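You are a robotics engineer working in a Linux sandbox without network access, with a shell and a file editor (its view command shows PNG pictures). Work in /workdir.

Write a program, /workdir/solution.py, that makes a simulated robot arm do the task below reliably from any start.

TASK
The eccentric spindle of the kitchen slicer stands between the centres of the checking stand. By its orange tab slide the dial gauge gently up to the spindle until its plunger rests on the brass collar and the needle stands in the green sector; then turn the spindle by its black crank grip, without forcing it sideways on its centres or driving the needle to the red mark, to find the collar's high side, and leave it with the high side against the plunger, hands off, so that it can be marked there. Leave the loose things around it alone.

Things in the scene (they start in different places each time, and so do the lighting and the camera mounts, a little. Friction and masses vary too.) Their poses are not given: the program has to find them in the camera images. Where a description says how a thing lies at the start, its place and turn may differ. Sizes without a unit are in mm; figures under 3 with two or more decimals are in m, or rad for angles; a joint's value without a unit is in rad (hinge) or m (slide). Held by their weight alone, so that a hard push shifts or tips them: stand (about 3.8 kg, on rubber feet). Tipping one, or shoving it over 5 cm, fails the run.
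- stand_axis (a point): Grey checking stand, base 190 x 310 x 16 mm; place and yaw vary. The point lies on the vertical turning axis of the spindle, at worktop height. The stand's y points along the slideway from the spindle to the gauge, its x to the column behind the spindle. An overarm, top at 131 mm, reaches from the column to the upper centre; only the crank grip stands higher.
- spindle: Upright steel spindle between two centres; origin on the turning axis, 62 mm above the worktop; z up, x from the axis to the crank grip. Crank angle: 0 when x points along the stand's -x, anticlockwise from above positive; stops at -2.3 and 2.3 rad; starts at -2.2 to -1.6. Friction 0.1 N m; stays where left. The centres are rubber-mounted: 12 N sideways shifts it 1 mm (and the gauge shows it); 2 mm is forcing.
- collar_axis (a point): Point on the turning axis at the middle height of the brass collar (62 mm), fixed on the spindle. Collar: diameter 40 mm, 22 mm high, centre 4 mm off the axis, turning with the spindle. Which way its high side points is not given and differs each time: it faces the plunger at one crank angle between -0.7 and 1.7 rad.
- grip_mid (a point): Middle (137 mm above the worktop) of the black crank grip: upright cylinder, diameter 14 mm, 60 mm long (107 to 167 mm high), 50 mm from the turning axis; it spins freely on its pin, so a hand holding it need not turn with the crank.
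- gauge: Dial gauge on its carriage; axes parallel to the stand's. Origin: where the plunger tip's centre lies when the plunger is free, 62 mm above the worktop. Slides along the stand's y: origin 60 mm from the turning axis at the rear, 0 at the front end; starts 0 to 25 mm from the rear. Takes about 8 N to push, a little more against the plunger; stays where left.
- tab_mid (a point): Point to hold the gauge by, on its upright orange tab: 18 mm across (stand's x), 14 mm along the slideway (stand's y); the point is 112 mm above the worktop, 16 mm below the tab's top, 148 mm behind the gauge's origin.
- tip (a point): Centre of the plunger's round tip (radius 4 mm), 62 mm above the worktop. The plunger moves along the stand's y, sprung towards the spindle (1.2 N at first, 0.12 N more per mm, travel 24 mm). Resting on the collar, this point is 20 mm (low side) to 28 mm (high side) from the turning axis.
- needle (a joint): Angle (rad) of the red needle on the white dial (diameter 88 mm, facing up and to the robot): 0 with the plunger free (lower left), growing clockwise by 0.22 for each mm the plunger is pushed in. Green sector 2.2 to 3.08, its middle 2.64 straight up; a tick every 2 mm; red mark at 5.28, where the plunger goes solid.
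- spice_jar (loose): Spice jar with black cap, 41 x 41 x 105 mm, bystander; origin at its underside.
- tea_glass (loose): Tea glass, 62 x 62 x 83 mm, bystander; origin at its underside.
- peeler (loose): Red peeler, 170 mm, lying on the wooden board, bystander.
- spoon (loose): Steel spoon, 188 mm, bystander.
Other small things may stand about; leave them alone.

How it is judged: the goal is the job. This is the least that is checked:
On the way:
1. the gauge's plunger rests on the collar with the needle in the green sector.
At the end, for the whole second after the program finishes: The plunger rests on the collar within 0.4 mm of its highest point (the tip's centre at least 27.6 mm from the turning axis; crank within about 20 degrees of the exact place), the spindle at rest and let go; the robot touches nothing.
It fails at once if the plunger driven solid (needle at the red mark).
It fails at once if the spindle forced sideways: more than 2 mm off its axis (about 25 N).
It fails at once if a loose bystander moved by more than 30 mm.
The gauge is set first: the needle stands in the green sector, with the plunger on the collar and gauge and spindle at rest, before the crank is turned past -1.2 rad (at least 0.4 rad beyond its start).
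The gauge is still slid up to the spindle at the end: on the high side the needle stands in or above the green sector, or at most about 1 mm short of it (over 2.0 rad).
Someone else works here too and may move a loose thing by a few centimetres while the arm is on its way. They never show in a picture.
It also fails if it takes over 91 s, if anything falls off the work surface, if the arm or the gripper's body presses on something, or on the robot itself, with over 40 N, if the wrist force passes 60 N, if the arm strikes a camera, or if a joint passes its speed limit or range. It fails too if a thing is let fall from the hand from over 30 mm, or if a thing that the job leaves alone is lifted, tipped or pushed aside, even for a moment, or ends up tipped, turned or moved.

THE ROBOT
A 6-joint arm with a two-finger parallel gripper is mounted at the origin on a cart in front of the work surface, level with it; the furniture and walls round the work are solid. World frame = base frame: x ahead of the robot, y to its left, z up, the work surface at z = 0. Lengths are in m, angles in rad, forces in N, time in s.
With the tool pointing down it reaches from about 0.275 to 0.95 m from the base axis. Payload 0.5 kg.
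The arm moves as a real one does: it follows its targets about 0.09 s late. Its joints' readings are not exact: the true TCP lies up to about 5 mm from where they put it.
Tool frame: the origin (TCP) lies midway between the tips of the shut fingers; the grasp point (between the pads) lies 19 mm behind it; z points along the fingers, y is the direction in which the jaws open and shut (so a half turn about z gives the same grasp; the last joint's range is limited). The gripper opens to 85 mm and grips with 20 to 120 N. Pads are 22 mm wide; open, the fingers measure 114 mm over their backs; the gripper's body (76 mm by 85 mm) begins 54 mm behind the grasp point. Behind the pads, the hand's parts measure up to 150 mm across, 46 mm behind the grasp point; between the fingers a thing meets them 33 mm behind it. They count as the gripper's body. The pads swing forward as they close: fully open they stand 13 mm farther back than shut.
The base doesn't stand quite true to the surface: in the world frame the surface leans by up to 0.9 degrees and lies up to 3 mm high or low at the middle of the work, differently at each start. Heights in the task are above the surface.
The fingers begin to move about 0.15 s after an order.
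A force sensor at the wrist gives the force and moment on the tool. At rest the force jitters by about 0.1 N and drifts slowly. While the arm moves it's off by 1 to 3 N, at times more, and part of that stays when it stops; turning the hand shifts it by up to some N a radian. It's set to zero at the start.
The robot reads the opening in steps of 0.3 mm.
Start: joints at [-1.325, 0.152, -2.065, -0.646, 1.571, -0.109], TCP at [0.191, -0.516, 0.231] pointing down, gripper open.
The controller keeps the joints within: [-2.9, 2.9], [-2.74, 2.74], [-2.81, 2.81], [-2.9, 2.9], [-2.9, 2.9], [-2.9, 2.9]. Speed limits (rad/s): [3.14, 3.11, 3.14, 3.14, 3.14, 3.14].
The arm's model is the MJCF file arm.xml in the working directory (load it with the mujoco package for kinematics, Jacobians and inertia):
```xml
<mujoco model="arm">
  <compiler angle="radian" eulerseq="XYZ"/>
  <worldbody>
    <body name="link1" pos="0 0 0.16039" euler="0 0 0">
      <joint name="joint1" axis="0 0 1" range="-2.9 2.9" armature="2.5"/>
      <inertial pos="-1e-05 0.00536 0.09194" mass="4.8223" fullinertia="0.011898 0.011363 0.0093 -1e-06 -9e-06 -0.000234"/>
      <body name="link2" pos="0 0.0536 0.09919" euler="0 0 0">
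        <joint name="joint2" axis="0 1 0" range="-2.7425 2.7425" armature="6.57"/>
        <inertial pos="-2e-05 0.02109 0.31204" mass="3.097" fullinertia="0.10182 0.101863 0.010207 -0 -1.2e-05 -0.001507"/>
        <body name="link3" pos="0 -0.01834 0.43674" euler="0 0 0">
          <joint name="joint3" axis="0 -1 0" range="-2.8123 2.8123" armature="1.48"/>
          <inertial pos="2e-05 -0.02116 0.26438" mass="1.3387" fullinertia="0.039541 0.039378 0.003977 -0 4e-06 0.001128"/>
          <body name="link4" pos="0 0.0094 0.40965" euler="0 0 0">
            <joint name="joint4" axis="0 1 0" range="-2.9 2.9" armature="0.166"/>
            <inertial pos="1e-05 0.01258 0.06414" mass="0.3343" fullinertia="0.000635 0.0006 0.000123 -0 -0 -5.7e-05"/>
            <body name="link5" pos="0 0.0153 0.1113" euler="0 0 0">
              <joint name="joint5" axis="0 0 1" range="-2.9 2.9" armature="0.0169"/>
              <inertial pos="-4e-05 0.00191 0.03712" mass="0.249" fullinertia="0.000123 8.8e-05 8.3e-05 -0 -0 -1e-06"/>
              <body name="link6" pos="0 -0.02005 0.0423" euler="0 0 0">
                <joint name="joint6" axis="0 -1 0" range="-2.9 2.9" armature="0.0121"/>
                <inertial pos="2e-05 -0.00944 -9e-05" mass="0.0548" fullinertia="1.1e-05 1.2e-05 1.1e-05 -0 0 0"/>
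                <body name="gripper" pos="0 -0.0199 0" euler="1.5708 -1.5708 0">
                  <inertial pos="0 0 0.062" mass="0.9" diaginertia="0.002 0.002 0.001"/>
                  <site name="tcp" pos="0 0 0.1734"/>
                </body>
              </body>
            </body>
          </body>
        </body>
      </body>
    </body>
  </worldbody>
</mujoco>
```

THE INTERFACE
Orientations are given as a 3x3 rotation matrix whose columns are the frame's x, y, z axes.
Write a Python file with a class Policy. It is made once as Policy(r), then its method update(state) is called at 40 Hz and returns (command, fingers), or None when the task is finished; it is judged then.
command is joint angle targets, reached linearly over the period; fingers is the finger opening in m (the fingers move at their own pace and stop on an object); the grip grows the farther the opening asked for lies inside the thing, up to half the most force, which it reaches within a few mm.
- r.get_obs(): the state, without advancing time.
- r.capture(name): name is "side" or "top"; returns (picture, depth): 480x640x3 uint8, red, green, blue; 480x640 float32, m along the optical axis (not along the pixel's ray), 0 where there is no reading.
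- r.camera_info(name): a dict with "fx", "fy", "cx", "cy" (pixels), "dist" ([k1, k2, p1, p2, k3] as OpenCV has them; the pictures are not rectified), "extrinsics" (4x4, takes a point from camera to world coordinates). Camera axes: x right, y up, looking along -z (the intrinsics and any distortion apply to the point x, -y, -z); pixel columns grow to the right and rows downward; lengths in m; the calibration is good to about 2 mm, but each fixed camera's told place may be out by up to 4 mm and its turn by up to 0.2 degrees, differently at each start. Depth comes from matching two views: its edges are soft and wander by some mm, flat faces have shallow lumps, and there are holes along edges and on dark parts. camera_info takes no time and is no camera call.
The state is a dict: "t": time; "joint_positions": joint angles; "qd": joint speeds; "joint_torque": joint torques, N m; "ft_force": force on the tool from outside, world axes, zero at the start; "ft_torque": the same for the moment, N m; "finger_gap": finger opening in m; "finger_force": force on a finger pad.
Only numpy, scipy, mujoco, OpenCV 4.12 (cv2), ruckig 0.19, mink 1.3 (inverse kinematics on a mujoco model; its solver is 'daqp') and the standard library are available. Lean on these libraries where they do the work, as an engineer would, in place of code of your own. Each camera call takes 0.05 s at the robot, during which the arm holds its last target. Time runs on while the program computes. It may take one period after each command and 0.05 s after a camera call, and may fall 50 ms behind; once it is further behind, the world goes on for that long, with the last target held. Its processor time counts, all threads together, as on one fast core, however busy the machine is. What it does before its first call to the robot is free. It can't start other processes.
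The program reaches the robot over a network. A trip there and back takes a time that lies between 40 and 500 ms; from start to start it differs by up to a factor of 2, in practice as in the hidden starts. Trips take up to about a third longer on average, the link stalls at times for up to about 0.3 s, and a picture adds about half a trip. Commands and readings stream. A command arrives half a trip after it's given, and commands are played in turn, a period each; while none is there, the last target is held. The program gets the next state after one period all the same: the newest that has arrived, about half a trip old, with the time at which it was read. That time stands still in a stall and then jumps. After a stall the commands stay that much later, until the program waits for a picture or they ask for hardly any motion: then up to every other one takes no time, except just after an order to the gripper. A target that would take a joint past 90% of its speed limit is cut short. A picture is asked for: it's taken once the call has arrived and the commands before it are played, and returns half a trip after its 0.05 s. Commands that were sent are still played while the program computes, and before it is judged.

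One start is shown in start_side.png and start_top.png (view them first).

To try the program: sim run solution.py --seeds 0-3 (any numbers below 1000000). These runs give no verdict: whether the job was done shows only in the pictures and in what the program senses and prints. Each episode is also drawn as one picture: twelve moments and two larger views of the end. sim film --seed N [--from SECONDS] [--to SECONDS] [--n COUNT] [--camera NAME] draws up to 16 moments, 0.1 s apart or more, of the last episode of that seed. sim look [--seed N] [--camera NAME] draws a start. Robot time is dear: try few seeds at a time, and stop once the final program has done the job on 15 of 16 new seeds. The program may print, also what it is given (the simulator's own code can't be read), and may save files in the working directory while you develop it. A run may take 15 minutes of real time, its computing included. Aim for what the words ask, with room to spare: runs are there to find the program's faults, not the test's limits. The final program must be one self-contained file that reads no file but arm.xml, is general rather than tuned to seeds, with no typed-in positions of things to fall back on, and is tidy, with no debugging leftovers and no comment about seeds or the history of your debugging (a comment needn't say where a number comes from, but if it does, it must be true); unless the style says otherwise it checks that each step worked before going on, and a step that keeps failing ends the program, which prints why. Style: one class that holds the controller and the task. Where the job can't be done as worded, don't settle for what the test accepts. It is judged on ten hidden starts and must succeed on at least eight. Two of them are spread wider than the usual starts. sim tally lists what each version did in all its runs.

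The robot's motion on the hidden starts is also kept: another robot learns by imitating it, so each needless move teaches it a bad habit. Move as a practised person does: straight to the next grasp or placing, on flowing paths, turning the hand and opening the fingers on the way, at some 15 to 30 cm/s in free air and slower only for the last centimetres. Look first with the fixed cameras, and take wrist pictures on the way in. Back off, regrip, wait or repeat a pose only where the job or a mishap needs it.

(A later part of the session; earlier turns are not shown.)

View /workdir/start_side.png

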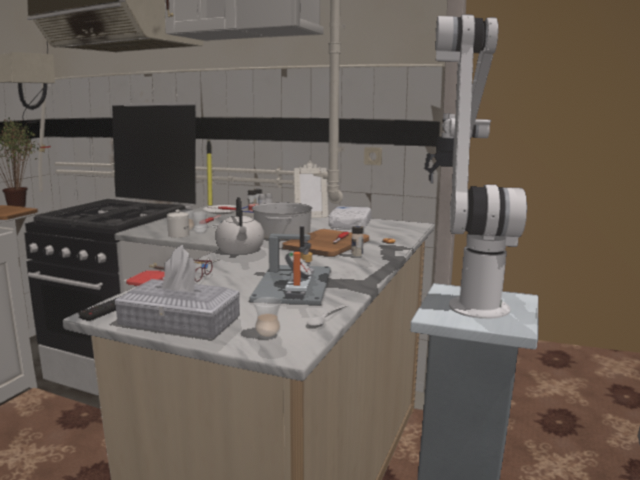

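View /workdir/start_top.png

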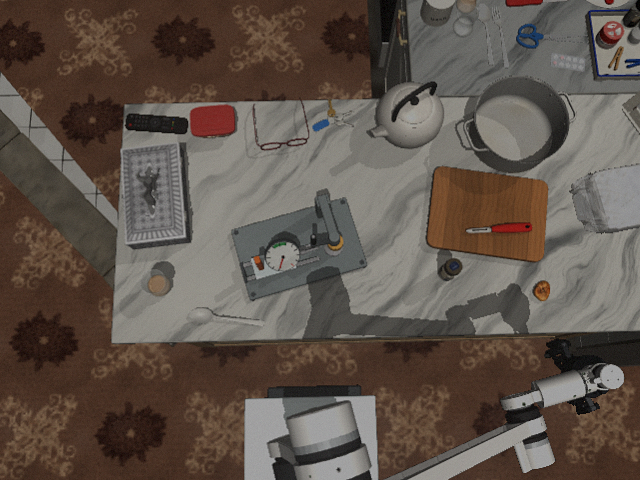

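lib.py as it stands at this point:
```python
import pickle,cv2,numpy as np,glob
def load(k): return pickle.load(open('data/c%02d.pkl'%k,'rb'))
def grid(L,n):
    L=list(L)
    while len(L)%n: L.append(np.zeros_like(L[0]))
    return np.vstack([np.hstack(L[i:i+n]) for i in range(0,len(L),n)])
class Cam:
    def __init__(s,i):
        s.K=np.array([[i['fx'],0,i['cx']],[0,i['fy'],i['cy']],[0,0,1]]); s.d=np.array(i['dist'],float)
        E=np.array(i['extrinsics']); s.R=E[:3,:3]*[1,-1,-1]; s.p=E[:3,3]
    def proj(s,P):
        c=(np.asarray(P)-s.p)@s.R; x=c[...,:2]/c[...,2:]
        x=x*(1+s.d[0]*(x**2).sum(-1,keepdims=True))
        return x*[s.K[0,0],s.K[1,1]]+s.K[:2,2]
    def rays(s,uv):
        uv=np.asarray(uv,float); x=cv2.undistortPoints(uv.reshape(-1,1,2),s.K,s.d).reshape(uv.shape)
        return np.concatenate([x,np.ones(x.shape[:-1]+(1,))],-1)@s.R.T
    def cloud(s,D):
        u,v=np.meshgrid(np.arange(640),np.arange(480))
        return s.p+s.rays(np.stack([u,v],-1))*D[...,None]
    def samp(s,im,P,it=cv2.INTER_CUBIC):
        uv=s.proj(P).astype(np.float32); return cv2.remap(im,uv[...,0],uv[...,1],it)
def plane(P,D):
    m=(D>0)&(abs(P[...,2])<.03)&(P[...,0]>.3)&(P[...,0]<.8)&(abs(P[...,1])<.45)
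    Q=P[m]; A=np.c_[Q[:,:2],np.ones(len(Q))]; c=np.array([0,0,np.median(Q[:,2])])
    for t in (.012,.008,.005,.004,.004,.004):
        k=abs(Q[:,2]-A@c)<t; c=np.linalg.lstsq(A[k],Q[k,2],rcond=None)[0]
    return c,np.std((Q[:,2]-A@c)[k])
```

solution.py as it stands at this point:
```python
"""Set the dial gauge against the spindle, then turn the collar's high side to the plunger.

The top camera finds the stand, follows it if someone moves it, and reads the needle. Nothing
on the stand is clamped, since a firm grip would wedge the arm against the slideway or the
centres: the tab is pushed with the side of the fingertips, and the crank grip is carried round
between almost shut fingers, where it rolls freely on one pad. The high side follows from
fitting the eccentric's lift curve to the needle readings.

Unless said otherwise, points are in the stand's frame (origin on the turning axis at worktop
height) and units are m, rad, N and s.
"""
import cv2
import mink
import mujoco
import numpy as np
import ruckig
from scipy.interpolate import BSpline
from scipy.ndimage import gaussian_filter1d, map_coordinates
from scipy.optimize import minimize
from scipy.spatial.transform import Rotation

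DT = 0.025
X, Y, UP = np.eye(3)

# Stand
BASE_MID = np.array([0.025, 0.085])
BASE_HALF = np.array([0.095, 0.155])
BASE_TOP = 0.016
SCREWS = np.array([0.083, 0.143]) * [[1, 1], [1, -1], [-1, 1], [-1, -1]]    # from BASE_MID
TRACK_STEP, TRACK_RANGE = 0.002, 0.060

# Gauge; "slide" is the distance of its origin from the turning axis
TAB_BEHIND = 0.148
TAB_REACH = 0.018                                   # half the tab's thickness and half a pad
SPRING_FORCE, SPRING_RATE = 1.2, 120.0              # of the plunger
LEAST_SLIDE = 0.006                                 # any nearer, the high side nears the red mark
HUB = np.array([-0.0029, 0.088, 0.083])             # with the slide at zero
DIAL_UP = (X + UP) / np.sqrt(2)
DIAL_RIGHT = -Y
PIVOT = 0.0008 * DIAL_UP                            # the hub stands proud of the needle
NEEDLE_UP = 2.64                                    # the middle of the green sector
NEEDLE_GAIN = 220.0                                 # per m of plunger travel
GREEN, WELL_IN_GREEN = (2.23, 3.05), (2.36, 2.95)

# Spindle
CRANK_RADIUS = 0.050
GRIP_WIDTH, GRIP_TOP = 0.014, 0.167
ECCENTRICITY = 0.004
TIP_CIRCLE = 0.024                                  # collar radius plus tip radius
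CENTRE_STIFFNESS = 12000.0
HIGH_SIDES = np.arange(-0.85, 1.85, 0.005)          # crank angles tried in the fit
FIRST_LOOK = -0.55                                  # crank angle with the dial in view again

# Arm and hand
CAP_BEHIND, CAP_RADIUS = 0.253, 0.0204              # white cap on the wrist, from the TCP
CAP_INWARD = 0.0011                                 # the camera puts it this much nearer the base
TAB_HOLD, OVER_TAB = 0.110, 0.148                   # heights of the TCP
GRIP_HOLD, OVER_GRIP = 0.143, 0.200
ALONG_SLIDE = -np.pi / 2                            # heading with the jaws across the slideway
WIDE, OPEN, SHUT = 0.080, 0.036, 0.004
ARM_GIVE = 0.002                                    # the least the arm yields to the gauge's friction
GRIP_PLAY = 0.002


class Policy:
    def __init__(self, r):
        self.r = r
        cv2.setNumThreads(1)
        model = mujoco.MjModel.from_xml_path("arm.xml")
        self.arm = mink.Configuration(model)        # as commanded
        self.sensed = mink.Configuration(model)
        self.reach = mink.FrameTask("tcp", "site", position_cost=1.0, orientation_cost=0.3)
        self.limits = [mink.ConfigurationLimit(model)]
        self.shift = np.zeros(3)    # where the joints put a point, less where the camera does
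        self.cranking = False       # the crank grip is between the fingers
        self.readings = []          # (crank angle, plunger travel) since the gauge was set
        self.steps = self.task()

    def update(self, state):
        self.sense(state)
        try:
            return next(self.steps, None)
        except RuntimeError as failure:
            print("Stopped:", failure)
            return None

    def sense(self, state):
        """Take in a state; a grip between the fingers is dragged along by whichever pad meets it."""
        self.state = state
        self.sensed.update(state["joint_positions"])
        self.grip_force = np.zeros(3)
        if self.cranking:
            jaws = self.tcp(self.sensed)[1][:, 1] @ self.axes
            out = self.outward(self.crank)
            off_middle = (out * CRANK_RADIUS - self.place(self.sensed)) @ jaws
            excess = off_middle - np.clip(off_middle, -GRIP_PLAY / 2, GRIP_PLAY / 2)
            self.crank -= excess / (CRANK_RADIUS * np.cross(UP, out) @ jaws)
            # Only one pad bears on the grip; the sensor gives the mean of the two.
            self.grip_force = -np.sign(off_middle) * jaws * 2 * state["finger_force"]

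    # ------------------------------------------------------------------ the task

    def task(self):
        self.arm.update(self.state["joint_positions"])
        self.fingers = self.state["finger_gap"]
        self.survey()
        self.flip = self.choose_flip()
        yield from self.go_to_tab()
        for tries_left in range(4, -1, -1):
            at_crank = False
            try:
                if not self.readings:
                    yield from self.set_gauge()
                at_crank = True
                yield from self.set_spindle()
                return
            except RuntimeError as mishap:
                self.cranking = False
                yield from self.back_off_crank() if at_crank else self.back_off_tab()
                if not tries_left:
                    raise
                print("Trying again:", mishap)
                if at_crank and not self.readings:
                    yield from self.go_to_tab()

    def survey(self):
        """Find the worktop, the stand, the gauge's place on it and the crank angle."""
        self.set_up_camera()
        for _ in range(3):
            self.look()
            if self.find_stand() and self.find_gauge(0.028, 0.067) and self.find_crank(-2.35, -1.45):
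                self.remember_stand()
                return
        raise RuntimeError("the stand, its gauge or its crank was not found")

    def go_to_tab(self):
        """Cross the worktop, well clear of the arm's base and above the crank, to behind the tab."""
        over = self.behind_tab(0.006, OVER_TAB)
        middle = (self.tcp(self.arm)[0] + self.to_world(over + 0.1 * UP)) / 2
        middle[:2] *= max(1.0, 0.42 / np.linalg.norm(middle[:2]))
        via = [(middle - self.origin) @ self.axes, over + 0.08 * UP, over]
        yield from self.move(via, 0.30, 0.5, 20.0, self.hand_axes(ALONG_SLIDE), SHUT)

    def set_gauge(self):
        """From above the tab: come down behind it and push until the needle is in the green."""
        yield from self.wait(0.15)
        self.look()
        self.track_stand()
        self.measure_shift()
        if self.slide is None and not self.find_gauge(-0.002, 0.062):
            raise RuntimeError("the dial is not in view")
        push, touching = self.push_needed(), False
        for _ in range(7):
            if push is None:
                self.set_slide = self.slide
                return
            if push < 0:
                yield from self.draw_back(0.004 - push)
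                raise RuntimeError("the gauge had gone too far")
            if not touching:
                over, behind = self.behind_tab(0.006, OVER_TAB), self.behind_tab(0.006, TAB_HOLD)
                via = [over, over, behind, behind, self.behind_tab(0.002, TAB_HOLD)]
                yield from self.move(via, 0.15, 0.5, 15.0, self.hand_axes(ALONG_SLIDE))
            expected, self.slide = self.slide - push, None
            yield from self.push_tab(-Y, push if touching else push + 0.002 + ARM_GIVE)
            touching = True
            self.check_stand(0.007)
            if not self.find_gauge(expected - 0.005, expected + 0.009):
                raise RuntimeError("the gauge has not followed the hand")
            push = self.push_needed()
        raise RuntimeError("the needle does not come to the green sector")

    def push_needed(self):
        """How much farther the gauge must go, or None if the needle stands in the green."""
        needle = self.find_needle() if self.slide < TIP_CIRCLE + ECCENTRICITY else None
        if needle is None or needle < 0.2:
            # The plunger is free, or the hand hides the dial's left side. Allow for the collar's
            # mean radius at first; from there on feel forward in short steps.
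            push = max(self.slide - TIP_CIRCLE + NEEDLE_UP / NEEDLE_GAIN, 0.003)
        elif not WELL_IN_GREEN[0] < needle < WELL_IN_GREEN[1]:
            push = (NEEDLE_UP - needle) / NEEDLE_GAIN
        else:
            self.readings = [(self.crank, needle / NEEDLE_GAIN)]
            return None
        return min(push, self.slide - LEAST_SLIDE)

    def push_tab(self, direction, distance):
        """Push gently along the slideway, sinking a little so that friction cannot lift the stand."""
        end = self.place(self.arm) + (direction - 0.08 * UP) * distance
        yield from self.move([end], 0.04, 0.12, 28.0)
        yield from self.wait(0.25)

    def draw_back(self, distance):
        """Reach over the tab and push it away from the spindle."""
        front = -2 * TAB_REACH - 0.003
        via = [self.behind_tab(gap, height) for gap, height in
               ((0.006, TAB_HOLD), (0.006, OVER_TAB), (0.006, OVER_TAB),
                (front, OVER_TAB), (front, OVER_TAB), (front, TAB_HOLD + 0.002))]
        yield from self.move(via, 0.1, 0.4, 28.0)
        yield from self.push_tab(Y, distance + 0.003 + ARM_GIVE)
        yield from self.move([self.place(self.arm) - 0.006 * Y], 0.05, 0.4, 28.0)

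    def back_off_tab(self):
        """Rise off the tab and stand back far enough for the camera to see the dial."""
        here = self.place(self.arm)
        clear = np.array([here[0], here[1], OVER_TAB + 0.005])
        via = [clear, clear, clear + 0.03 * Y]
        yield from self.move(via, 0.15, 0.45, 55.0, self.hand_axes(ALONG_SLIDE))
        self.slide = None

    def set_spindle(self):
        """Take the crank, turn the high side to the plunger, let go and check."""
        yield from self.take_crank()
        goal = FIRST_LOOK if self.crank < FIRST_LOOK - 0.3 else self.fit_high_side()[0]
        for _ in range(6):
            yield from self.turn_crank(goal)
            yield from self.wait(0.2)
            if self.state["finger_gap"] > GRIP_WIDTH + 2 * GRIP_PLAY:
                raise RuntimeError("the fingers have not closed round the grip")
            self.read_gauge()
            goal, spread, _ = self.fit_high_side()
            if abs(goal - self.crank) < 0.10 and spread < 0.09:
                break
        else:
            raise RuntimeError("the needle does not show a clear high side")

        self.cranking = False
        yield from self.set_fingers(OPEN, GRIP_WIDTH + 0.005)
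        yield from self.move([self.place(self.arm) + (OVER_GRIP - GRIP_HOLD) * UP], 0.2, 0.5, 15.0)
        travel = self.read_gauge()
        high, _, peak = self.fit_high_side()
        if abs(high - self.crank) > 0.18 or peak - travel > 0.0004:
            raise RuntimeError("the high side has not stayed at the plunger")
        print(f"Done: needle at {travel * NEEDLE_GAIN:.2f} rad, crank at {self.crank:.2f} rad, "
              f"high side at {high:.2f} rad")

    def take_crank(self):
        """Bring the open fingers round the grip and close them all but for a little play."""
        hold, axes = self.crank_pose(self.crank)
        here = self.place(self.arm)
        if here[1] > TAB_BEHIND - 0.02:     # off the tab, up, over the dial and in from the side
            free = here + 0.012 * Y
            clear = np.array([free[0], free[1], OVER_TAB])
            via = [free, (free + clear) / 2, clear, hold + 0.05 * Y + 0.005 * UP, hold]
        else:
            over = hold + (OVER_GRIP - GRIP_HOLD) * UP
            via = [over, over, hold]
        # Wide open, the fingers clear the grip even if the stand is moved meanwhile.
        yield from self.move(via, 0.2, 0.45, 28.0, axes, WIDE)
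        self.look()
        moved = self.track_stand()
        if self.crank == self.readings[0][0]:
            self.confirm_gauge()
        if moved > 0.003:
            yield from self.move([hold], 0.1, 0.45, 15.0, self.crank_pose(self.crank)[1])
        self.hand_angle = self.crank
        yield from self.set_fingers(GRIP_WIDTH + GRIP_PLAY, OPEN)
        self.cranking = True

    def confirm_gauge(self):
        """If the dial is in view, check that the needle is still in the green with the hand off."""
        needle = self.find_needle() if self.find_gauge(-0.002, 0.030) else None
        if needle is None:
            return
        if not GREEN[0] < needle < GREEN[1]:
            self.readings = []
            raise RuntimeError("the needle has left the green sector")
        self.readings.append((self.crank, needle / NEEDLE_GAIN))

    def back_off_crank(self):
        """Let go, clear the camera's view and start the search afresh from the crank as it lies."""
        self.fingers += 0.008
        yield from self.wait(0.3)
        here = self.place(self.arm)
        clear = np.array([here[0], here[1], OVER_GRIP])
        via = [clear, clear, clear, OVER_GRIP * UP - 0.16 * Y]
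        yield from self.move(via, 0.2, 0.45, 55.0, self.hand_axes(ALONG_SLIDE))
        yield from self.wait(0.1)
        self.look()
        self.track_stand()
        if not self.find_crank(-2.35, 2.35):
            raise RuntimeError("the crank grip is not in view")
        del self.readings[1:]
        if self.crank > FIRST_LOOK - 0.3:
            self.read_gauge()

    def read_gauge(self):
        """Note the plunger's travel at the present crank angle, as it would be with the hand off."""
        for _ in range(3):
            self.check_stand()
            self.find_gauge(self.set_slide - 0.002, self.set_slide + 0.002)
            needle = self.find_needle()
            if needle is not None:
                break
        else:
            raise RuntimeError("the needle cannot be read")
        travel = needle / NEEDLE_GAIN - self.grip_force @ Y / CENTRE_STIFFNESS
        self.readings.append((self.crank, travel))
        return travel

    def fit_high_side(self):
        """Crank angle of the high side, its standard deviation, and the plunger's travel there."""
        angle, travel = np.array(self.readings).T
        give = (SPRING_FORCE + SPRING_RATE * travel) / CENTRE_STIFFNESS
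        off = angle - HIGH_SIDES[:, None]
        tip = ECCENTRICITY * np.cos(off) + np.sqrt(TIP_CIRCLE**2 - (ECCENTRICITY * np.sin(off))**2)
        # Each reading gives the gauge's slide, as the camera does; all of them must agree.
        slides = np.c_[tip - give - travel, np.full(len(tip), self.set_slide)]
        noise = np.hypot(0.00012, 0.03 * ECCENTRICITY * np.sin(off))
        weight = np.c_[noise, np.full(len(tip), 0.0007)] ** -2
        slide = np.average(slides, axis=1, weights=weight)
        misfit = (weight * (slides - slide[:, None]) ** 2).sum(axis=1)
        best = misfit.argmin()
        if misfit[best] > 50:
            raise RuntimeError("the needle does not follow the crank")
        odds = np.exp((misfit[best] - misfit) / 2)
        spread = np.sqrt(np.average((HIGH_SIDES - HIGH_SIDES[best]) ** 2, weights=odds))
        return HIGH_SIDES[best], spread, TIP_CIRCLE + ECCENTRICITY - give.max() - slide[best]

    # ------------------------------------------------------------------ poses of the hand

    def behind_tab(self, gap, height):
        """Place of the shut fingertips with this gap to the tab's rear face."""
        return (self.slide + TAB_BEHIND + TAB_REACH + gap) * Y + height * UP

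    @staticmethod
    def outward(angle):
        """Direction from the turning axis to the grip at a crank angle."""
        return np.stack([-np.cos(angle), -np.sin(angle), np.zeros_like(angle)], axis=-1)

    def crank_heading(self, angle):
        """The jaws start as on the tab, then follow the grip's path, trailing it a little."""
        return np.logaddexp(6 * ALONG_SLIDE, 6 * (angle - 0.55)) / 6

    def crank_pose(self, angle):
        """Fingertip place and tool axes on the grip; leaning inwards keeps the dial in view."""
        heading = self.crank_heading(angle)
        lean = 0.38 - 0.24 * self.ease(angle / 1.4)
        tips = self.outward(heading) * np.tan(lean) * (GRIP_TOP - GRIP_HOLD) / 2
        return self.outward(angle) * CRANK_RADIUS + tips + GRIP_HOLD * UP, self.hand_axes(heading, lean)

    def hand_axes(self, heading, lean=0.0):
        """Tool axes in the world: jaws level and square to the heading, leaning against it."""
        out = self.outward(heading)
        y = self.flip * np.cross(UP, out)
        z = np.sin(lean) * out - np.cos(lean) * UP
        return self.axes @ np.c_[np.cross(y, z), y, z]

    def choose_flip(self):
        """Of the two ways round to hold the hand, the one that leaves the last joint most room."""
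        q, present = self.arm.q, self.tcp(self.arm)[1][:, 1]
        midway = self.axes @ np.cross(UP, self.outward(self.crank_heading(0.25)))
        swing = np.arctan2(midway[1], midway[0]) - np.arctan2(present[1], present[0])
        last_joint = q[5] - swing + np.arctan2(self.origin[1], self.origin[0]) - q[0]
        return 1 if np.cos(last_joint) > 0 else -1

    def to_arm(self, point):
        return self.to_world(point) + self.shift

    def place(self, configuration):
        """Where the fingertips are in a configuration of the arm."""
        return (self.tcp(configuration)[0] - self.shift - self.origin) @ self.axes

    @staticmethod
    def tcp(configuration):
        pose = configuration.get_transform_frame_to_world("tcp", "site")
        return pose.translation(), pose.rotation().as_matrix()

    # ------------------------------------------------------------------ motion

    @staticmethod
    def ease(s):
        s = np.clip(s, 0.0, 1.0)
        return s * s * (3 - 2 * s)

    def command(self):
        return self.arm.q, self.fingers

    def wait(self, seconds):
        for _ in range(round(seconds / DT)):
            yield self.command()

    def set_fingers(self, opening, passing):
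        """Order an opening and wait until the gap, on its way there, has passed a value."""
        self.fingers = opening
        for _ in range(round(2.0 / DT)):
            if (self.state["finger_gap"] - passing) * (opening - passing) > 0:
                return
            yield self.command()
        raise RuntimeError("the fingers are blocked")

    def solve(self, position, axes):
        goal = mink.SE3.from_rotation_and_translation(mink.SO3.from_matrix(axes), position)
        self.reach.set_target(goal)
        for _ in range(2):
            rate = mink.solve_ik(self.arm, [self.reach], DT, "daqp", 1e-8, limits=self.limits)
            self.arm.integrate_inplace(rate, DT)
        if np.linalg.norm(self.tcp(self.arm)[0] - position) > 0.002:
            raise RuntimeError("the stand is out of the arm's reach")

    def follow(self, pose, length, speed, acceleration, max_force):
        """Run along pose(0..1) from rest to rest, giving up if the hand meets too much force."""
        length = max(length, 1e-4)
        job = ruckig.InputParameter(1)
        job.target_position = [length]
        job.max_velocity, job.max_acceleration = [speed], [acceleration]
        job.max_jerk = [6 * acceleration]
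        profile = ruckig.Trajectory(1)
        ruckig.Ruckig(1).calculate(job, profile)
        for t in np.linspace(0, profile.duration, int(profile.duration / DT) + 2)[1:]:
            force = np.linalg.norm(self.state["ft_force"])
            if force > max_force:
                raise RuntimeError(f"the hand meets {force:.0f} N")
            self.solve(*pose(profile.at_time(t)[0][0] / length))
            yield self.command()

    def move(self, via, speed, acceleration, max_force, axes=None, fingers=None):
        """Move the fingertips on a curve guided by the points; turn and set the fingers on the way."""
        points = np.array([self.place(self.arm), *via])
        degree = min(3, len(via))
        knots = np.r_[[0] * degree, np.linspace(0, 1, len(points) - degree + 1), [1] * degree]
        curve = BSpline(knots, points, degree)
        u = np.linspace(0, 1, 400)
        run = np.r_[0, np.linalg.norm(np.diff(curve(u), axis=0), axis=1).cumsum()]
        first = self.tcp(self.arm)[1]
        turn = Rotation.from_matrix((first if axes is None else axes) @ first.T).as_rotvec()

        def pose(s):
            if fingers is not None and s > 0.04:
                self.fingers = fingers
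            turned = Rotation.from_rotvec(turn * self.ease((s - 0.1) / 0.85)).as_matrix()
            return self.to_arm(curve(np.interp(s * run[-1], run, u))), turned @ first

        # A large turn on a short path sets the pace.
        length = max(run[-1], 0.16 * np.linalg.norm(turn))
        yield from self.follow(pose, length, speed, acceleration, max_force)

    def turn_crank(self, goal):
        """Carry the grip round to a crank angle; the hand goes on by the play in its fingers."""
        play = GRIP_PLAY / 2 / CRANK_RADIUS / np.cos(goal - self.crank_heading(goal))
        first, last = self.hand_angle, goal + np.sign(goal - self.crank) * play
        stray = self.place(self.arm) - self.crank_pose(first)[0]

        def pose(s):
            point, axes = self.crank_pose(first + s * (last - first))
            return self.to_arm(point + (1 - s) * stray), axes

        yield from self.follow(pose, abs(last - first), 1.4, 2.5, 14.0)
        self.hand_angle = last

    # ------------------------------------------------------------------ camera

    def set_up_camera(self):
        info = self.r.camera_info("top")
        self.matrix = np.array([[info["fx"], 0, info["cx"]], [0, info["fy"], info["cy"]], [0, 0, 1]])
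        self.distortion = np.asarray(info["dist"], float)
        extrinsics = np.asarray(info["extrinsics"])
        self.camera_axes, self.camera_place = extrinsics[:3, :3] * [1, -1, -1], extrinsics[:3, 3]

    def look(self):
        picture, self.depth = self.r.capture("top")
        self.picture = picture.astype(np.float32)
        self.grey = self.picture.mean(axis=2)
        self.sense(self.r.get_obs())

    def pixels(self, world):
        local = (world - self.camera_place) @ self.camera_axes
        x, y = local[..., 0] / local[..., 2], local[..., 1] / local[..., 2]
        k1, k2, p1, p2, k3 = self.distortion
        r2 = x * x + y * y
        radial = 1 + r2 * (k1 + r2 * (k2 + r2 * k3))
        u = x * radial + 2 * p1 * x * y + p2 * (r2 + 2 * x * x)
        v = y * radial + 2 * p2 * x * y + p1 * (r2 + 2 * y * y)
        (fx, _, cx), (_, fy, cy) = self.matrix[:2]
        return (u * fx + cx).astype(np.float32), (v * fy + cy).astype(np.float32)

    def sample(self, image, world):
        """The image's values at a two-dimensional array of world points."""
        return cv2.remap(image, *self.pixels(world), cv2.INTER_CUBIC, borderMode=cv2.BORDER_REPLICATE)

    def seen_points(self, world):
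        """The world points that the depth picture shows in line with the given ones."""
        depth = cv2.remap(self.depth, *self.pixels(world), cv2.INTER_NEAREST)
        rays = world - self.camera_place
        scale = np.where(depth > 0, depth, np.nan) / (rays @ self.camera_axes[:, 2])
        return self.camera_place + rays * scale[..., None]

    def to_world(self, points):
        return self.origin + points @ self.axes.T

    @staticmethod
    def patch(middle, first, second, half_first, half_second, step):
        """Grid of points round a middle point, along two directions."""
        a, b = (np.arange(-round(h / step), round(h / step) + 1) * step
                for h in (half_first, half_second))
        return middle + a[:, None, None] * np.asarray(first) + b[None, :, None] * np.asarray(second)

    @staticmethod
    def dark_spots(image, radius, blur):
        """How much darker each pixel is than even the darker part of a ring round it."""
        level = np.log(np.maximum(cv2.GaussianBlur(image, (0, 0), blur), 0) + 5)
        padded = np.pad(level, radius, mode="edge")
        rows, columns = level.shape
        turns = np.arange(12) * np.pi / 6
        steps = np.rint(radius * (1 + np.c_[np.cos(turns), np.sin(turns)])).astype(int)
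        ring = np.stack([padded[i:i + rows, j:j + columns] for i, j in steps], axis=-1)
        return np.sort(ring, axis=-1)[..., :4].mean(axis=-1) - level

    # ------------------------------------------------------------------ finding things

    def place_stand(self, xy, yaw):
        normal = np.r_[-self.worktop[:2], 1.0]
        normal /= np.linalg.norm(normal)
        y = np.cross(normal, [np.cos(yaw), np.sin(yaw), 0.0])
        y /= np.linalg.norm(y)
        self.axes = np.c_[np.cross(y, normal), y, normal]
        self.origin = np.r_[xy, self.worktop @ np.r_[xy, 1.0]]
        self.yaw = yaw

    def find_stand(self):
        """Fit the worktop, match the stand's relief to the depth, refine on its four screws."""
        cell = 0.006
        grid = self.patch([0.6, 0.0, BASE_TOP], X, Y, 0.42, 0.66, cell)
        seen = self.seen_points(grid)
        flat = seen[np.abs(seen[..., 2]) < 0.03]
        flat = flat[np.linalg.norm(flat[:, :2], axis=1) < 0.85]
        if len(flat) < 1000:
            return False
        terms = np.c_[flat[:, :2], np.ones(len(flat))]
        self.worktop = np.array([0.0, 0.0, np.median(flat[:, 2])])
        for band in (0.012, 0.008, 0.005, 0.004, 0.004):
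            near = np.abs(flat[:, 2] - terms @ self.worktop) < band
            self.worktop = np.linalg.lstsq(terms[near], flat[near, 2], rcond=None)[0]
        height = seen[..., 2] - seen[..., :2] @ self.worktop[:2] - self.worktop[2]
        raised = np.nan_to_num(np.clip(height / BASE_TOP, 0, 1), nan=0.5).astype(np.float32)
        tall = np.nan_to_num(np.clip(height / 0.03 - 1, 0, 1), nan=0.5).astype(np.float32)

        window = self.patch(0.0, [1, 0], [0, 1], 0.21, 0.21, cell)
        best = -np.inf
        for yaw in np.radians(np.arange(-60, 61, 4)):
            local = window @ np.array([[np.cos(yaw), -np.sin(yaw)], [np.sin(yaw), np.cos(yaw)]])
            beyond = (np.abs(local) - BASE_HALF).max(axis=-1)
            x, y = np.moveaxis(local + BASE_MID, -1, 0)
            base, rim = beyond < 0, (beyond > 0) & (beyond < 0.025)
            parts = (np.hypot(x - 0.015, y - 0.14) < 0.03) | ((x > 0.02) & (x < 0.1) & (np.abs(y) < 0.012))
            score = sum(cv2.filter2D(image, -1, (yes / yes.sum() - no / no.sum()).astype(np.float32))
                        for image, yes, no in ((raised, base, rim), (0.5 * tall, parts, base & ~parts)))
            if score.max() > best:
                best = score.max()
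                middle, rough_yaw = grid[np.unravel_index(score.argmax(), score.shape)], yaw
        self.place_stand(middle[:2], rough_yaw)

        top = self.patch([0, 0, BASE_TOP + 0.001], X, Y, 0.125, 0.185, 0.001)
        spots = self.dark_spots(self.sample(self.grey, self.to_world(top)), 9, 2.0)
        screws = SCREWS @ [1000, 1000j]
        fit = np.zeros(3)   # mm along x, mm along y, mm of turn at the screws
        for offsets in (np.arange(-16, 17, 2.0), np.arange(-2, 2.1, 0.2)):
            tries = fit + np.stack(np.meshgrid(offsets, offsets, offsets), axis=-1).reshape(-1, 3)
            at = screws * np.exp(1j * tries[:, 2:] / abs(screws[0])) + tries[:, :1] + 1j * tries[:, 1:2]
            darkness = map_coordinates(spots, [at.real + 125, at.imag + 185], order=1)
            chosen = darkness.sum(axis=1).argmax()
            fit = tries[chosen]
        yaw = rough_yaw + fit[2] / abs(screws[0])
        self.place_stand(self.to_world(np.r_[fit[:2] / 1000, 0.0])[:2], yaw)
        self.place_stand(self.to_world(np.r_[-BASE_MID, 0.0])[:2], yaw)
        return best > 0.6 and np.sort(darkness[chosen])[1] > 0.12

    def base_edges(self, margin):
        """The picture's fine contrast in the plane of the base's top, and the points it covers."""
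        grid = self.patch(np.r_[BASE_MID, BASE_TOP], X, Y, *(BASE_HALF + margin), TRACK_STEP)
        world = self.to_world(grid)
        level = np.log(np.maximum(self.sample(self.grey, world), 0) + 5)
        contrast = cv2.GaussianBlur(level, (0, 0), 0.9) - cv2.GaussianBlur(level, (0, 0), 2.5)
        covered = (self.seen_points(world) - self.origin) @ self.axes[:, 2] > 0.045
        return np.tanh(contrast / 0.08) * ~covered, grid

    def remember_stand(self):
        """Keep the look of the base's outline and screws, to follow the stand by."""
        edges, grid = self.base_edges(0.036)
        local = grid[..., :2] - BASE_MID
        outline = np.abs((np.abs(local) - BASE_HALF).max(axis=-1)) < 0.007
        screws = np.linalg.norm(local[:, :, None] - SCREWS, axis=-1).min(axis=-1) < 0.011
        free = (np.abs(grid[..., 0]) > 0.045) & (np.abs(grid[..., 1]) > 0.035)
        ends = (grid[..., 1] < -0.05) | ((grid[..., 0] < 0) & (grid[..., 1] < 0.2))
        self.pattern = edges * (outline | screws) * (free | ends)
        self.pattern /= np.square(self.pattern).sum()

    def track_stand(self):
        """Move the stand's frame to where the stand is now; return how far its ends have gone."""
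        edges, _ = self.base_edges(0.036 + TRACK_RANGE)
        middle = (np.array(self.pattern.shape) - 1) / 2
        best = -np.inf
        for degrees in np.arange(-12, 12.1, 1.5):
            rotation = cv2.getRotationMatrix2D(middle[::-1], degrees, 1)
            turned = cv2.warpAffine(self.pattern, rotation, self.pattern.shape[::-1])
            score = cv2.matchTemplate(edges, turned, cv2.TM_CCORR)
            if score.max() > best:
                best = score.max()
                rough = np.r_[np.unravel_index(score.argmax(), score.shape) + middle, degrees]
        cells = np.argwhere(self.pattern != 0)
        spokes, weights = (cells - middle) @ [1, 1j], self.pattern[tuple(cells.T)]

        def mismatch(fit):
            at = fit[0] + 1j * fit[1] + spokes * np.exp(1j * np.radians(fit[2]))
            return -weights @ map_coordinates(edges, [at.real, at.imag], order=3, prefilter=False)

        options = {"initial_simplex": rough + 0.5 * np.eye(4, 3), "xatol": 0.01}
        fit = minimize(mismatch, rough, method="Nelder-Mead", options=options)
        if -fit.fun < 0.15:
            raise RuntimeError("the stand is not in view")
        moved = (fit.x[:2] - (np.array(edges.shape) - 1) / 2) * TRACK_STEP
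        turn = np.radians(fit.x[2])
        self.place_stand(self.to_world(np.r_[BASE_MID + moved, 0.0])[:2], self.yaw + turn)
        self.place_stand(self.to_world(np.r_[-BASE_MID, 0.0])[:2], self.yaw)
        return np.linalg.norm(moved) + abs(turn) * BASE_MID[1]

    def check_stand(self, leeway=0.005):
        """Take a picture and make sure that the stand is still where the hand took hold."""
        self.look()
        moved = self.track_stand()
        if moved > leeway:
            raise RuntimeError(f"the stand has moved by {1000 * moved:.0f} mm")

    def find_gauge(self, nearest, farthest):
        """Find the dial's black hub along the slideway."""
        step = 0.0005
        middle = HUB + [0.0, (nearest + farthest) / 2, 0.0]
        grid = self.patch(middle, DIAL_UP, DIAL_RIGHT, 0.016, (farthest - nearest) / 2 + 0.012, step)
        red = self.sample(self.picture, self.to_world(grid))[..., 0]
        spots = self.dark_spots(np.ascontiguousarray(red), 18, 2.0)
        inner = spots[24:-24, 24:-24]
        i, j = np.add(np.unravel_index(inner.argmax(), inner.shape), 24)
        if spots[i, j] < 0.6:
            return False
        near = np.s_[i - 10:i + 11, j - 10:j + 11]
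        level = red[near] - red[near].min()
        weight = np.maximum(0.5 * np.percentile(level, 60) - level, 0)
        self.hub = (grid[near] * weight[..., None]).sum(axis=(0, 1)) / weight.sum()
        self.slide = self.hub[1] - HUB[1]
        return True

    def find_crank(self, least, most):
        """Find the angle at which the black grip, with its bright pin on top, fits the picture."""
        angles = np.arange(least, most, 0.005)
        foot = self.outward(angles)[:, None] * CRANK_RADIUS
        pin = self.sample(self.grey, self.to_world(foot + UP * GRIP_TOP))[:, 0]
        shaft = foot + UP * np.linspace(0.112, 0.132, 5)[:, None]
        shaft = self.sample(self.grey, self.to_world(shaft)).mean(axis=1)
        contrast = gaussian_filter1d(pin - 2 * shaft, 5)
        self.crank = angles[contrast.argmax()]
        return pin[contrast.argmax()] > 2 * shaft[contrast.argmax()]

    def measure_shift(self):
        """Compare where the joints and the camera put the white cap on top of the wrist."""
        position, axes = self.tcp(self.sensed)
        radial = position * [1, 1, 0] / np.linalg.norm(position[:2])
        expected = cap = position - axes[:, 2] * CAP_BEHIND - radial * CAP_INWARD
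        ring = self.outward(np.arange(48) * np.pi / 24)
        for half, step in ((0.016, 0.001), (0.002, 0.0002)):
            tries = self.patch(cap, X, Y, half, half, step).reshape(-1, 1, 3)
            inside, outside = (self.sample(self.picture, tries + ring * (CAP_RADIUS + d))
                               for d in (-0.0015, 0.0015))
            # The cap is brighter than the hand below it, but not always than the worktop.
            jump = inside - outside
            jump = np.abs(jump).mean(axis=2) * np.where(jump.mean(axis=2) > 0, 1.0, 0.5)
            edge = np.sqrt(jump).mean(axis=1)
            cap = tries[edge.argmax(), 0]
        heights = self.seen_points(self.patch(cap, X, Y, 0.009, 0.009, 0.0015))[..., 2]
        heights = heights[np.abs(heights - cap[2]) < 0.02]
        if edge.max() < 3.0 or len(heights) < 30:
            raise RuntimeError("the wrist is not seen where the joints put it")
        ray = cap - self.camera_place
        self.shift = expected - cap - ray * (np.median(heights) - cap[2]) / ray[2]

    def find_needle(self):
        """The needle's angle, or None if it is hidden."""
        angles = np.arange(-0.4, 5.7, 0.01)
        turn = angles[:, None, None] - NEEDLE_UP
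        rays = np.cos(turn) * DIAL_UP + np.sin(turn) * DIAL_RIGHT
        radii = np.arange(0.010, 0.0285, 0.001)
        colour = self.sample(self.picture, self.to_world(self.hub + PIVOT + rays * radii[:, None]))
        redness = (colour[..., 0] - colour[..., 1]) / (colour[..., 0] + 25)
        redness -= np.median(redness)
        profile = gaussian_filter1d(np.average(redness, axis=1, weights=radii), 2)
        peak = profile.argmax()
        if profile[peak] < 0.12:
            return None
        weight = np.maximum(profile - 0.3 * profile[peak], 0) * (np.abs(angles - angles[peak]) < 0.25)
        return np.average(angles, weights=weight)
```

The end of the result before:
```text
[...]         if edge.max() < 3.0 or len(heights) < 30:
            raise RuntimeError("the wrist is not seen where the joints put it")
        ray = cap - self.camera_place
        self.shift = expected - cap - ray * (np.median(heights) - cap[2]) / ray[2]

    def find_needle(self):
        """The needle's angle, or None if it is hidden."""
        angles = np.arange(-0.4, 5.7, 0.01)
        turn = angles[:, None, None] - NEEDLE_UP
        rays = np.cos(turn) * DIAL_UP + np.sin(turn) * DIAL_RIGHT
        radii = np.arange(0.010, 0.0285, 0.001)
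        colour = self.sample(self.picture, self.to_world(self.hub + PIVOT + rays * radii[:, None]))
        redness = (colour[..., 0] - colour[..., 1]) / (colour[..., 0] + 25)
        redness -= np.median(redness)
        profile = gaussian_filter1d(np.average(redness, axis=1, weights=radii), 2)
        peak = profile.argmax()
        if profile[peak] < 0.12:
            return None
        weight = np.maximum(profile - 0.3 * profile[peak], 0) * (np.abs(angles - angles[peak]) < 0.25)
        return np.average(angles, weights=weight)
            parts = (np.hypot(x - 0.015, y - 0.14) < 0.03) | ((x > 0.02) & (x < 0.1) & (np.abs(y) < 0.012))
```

```bash
cd /workdir; python - <<'E'
s=open('solution.py').read()
def rep(a,b):
    global s
    assert s.count(a)==1,a
    s=s.replace(a,b)
def between(a,b,new):
    global s
    i=s.index(a); j=s.index(b,i); s=s[:i]+new+s[j:]
rep("if self.crank == self.readings[0][0]:","if self.crank < UNTURNED:")
rep("FIRST_LOOK = -0.55 ","UNTURNED = -1.5                                     # the crank starts below this angle\nFIRST_LOOK = -0.55 ")
rep("        self.readings.append((self.crank, needle / NEEDLE_GAIN))\n","        self.note_setting(needle)\n")
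rep("            self.readings = [(self.crank, needle / NEEDLE_GAIN)]\n","            self.note_setting(needle)\n")
rep("                self.set_slide = self.slide\n","")
rep("    def push_tab(","""    def note_setting(self, needle):
        self.set_slide = self.slide
        self.readings = [(self.crank, needle / NEEDLE_GAIN)]

    def push_tab(""")
rep("""        via = [clear, clear, clear + 0.03 * Y]
        yield from self.move(via, 0.15, 0.45, 55.0, self.hand_axes(ALONG_SLIDE))
""","""        back = np.array([0.0, min(here[1] + 0.03, BASE_MID[1] + BASE_HALF[1]), clear[2]])
        yield from self.move([clear, clear, back], 0.15, 0.45, 55.0, self.hand_axes(ALONG_SLIDE))
""")
rep("return how far its ends have gone.","return how far it has gone.")
between("        free = (np.abs(grid","        self.pattern /=",'''        x, y = grid[..., 0], grid[..., 1]
        overarm, gauge = (np.abs(y) < 0.035) & (x > 0), (np.abs(x) < 0.045) & (y > 0)
        self.pattern = edges * ((outline | screws) & ~overarm & ~gauge)
''')
between("            parts = (np.hypot","            score = sum(",'''            dial = np.hypot(x - 0.015, y - 0.14) < 0.03
            parts = dial | ((x > 0.02) & (x < 0.1) & (np.abs(y) < 0.012))   # and the overarm
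''')
rep("FIRST_LOOK = -0.55                                  # crank angle with the dial in view again","FIRST_LOOK = -0.55                                  # first stop, near the earliest high side")
rep("find_crank(-2.35, -1.45)","find_crank(-2.35, UNTURNED)")
open('solution.py','w').write(s)
E
cat > marg.py <<'E'
from lib import *
import solution as S,sys,os
out={}
def tr(fr,ev,arg):
    if fr.f_code.co_name in('find_stand','find_gauge','find_crank','track_stand','find_needle','measure_shift'):
        def loc(f,e,a):
            if e=='return':
                l=f.f_locals;n=f.f_code.co_name
                if n=='find_stand': out.setdefault('relief>.6',[]).append(l['best']); out.setdefault('screw>.12',[]).append(np.sort(l['darkness'][l['chosen']])[1])
                if n=='find_gauge': out.setdefault('hub>.6',[]).append(l['spots'][l['i'],l['j']])
                if n=='find_crank': k=l['contrast'].argmax(); out.setdefault('grip>2',[]).append(l['pin'][k]/l['shaft'][k])
                if n=='track_stand': out.setdefault('track>.15',[]).append(-l['fit'].fun)
                if n=='find_needle': out.setdefault('needle>.12',[]).append(l['profile'][l['peak']])
                if n=='measure_shift': out.setdefault('cap>3',[]).append(l['edge'].max())
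            return loc
        return loc
sys.settrace(tr)
for f in glob.glob('data/[cr]*.pkl'):
    r=pickle.load(open(f,'rb'))
    if 'pics' not in r: r=dict(info=r['top_info'],pics=[dict(im=r['top'][0],D=r['top'][1],st=r['obs'])])
    class R:
        k=0
        def camera_info(s,n): return r['info']
        def capture(s,n): return r['pics'][s.k]['im'],r['pics'][s.k]['D']
        def get_obs(s): return r['pics'][s.k]['st']
    rb=R(); p=S.Policy(rb); p.survey()
    for rb.k in range(1,len(r['pics'])):
        p.look(); p.track_stand(); pc=r['pics'][rb.k]
        if rb.k==1: p.measure_shift()
        if 'needle' in pc and p.find_gauge(0,.03): p.find_needle()
sys.settrace(None)
for k,v in out.items(): print(k,len(v),np.sort(v)[:6].round(2),np.median(v).round(2))
E
OMP_NUM_THREADS=1 python marg.py
cat > inj.py <<'E'

_B3 = Policy
class Policy(_B3):
    over=True; fail=True
    def push_needed(s):
        v=super().push_needed()
        if v is not None and s.over and s.slide<.02: s.over=False; v+=.003
        return v
    def fit_high_side(s):
        v=super().fit_high_side()
        if s.fail and len(s.readings)==3: s.fail=False; raise RuntimeError('injected')
        return v
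E
cat solution.py tail.py inj.py > dbg.py; sim run dbg.py --seeds 13-14 | cut -c1-150
```

```text
relief>.6 38 [1.04 1.05 1.08 1.08 1.08 1.09] 1.11
screw>.12 38 [0.32 0.32 0.32 0.32 0.32 0.33] 0.5
hub>.6 182 [1.5  1.52 1.52 1.52 1.56 1.56] 2.98
grip>2 38 [5.95 6.22 6.32 7.02 7.02 7.02] 37.3
track>.15 204 [0.45 0.47 0.47 0.47 0.47 0.47] 0.56
cap>3 26 [5.56 5.97 5.97 6.18 6.2  6.2 ] 6.91
needle>.12 144 [0.35 0.38 0.38 0.38 0.39 0.4 ] 0.51
seed 13: ran (31.49 s, 0.19 s of it while the program computed)
  peaks (forces smoothed over 0.04 s; joint_speed as a share of its limit): {'wrist_N': 15.92, 'joint_speed': 0.29}; upsets: ['stand was moved 32 mm a
  printed:
    run 12102 t 4.1 [ 0.523 -0.069  0.007] yaw 0.06 slide 43.8 crank -2.16 flip 1 mv 32.3 shift [-2.5  3.1 -6.2]
    t 7.1 needle 2.220 (10.09) slide 13.27 crank -2.16 mv 0.4 ff 5.2 F [-1.6 10.6 10.5]
    t 8.2 needle 3.261 (14.82) slide 8.87 crank -2.16 mv 0.1 ff 5.5 F [-1.7 11.1 11.1]
    Trying again: the gauge had gone too far
    run 12102 t 12.8 [ 0.523 -0.068  0.007] yaw 0.06 slide 0.0 crank -2.16 flip 1 mv 0.2 shift [-1.9  3.4 -7.9]
    t 12.8 needle 1.762 (8.01) slide 15.52 crank -2.16 mv 0.2 ff 0.0 F [ 0.3 -0.   0.1]
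    t 14.9 needle 2.233 (10.15) slide 13.21 crank -2.16 mv 0.1 ff 5.2 F [-5.  10.6  8.8]
    t 15.9 needle 2.634 (11.97) slide 11.66 crank -2.16 mv 0.2 ff 5.3 F [-4.3 10.7  8.2]
    t 17.6 needle 2.627 (11.94) slide 11.58 crank -2.16 mv 0.2 ff 0.0 F [ 0.1  0.1 -0.1]
    t 20.7 needle 3.582 (16.28) slide 11.46 crank -0.54 mv 0.4 ff 0.0 F [ 0.3 -0.2 -0.2]
          16.28 fit -0.575 +- 0.051 peak 16.29 sum 27.86
    t 22.3 needle 3.596 (16.34) slide 11.44 crank -0.54 mv 0.1 ff 0.0 F [ 0.1 -0.1  0.1]
          16.34 fit -0.570 +- 0.047 peak 16.31 sum 27.89
    t 24.9 needle 3.599 (16.36) slide 11.67 crank -0.55 mv 0.0 ff 0.0 F [ 0.1  0.4 -0.2]
    Trying again: injected
          16.36 fit -0.560 +- 0.053 peak 16.35 sum 27.93
    t 28.6 needle 3.614 (16.43) slide 11.51 crank -0.56 mv 0.4 ff 1.3 F [-2.4 -0.9  2.3]
          16.33 fit -0.560 +- 0.048 peak 16.34 sum 27.92
    t 30.1 needle 3.597 (16.35) slide 11.42 crank -0.56 mv 0.4 ff 0.0 F [ 0.2 -0.2  0. ]
          16.35 fit -0.560 +- 0.047 peak 16.35 sum 27.92
    Done: needle at 3.60 rad, crank at -0.56 rad, high side at -0.56 rad
seed 14: stopped at 56.72 s: the program stopped with an error, or used up its computing time (56.72 s, 0.06 s of it while the program computed)
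  peaks (forces smoothed over 0.04 s; joint_speed as a share of its limit): {'wrist_N': 20.82, 'joint_speed': 0.57}
  printed:
    Traceback (most recent call last):
      File "/workdir/dbg.py", line 717, in update
        _pk.dump(dict(log=s.log,pics=s.pics,info=s.r.camera_info('top'),**{k:getattr(s,k,None) for k in('axes','origin','shift','readings','slide')}),
        ~~~~~~~~^^^^^^^^^^^^^^^^^^^^^^^^^^^^^^^^^^^^^^^^^^^^^^^^^^^^^^^^^^^^^^^^^^^^^^^^^^^^^^^^^^^^^^^^^^^^^^^^^^^^^^^^^^^^^^^^^^^^^^^^^^^^^^^^^^^^^^
    OSError: [Errno 27] File too large
    run 16723 t 3.7 [ 0.561 -0.109 -0.002] yaw 0.51 slide 41.4 crank -1.84 flip 1 mv 0.1 shift [-0.6 -2.9  2.3]
    t 6.4 needle 2.097 (9.53) slide 11.62 crank -1.84 mv 0.2 ff 5.2 F [-6.3 10.2  8.5]
    t 7.5 needle 3.112 (14.14) slide 6.72 crank -1.84 mv 0.1 ff 7.1 F [-7.8 14.5 12.8]
    Trying again: the gauge had gone too far
    run 16723 t 12.0 [ 0.561 -0.109 -0.002] yaw 0.51 slide 0.0 crank -1.84 flip 1 mv 0.3 shift [-0.  -2.2  0. ]
    t 12.0 needle 1.904 (8.65) slide 12.91 crank -1.84 mv 0.3 ff 0.0 F [ 0.1  0.  -0.1]
    t 14.1 needle 2.651 (12.05) slide 9.64 crank -1.84 mv 0.2 ff 5.4 F [-4.2 11.  10.8]
    t 15.8 needle 2.653 (12.06) slide 9.38 crank -1.84 mv 0.2 ff 0.0 F [-0.1  0.1  0.1]
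    t 18.6 needle 3.734 (16.97) slide 8.97 crank -0.48 mv 0.3 ff 0.0 F [-0.   0.1 -0.3]
          16.97 fit 0.325 +- 0.184 peak 18.42 sum 27.79
    t 20.6 needle 4.022 (18.28) slide 9.12 crank 0.32 mv 0.7 ff 1.4 F [1.2 2.7 2.8]
          18.51 fit 0.360 +- 0.056 peak 18.51 sum 27.89
    t 23.2 needle 4.096 (18.62) slide 9.12 crank 0.34 mv 0.0 ff 0.0 F [ 0.  -0.  -0.5]
    Trying again: injected
          18.62 fit 0.380 +- 0.233 peak 18.61 sum 27.99
    t 26.9 needle 4.019 (18.27) slide 9.30 crank 0.37 mv 0.3 ff 1.8 F [1.  3.5 2.3]
          18.56 fit 0.370 +- 0.206 peak 18.59 sum 27.96
    t 27.7 needle 4.070 (18.50) slide 9.11 crank 0.37 mv 0.2 ff 0.4 F [0.6 0.6 0.6]
          18.56 fit 0.370 +- 0.194 peak 18.58 sum 27.96
    t 28.6 needle 4.091 (18.60) slide 8.90 crank 0.37 mv 0.3 ff 0.0 F [ 0.1 -0.1 -0.1]
          18.60 fit 0.370 +- 0.192 peak 18.58 sum 27.96
    t 29.5 needle 4.017 (18.26) slide 9.46 crank 0.39 mv 0.3 ff 1.6 F [0.6 3.1 3.1]
          18.52 fit 0.365 +- 0.162 peak 18.57 sum 27.95
    t 30.5 needle 4.151 (18.87) slide 9.12 crank 0.35 mv 0.1 ff 0.9 F [-0.9 -1.7 -1.9]
          18.72 fit 0.370 +- 0.155 peak 18.59 sum 27.97
    t 31.4 needle 4.027 (18.31) slide 9.30 crank 0.39 mv 0.1 ff 1.3 F [1.  2.7 2.5]
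          18.52 fit 0.365 +- 0.137 peak 18.58 sum 27.96
    t 34.1 needle 4.098 (18.63) slide 9.18 crank 0.42 mv 0.1 ff 0.0 F [0.1 0.2 0.2]
    Trying again: the needle does not show a clear high side
          18.63 fit 0.385 +- 0.235 peak 18.62 sum 28.00
    t 37.9 needle 4.152 (18.87) slide 8.92 crank 0.36 mv 0.1 ff 1.0 F [-0.4 -2.2 -2.1]
          18.70 fit 0.395 +- 0.164 peak 18.66 sum 28.04
    t 38.8 needle 4.029 (18.32) slide 9.33 crank 0.40 mv 0.4 ff 1.1 F [0.7 2.1 2.1]
          18.50 fit 0.375 +- 0.154 peak 18.61 sum 27.98
    t 39.8 needle 4.112 (18.69) slide 9.15 crank 0.37 mv 0.2 ff 0.2 F [-0.2 -0.4 -0.2]
          18.66 fit 0.380 +- 0.138 peak 18.62 sum 28.00
    t 40.8 needle 4.040 (18.36) slide 9.46 crank 0.41 mv 0.2 ff 1.0 F [0.6 1.8 1.9]
          18.53 fit 0.370 +- 0.123 peak 18.60 sum 27.98
    t 41.7 needle 4.168 (18.95) slide 9.28 crank 0.35 mv 0.2 ff 1.8 F [-1.2 -3.5 -3.9]
          18.66 fit 0.375 +- 0.100 peak 18.61 sum 27.99
    t 42.7 needle 4.072 (18.51) slide 9.40 crank 0.39 mv 0.2 ff 0.4 F [0.4 0.7 0.6]
          18.57 fit 0.370 +- 0.098 peak 18.60 sum 27.98
    t 45.5 needle 4.100 (18.64) slide 9.22 crank 0.40 mv 0.0 ff 0.0 F [0.1 0.1 0.1]
    Trying again: the needle does not show a clear high side
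          18.64 fit 0.385 +- 0.234 peak 18.63 sum 28.00
    t 49.1 needle 4.151 (18.87) slide 8.95 crank 0.36 mv 0.1 ff 1.7 F [-0.7 -3.4 -2.2]
          18.59 fit 0.380 +- 0.220 peak 18.61 sum 27.99
    t 50.0 needle 4.044 (18.38) slide 9.20 crank 0.40 mv 0.2 ff 1.3 F [0.9 2.4 2.7]
          18.59 fit 0.380 +- 0.210 peak 18.61 sum 27.98
    t 51.0 needle 4.149 (18.86) slide 9.15 crank 0.36 mv 0.1 ff 1.3 F [-0.9 -2.4 -2.7]
          18.65 fit 0.380 +- 0.187 peak 18.62 sum 27.99
    t 52.0 needle 4.042 (18.37) slide 9.03 crank 0.39 mv 0.1 ff 0.7 F [0.7 1.4 1. ]
          18.49 fit 0.370 +- 0.179 peak 18.59 sum 27.97
    t 52.9 needle 4.154 (18.88) slide 9.37 crank 0.36 mv 0.2 ff 1.0 F [-1.1 -2.2 -1.8]
          18.71 fit 0.375 +- 0.159 peak 18.61 sum 27.99
    t 53.9 needle 4.022 (18.28) slide 9.21 crank 0.40 mv 0.1 ff 1.6 F [0.9 3.  2.9]
          18.54 fit 0.370 +- 0.141 peak 18.60 sum 27.98
    t 56.6 needle 4.096 (18.62) slide 9.22 crank 0.42 mv 0.1 ff 0.0 F [ 0.1 -0.  -0.1]
    Stopped: the needle does not show a clear high side
seed 13 drawn, picture: /workdir/pics/film_43_13.png
seed 14 drawn, picture: /workdir/pics/film_43_14.png
2 run
```

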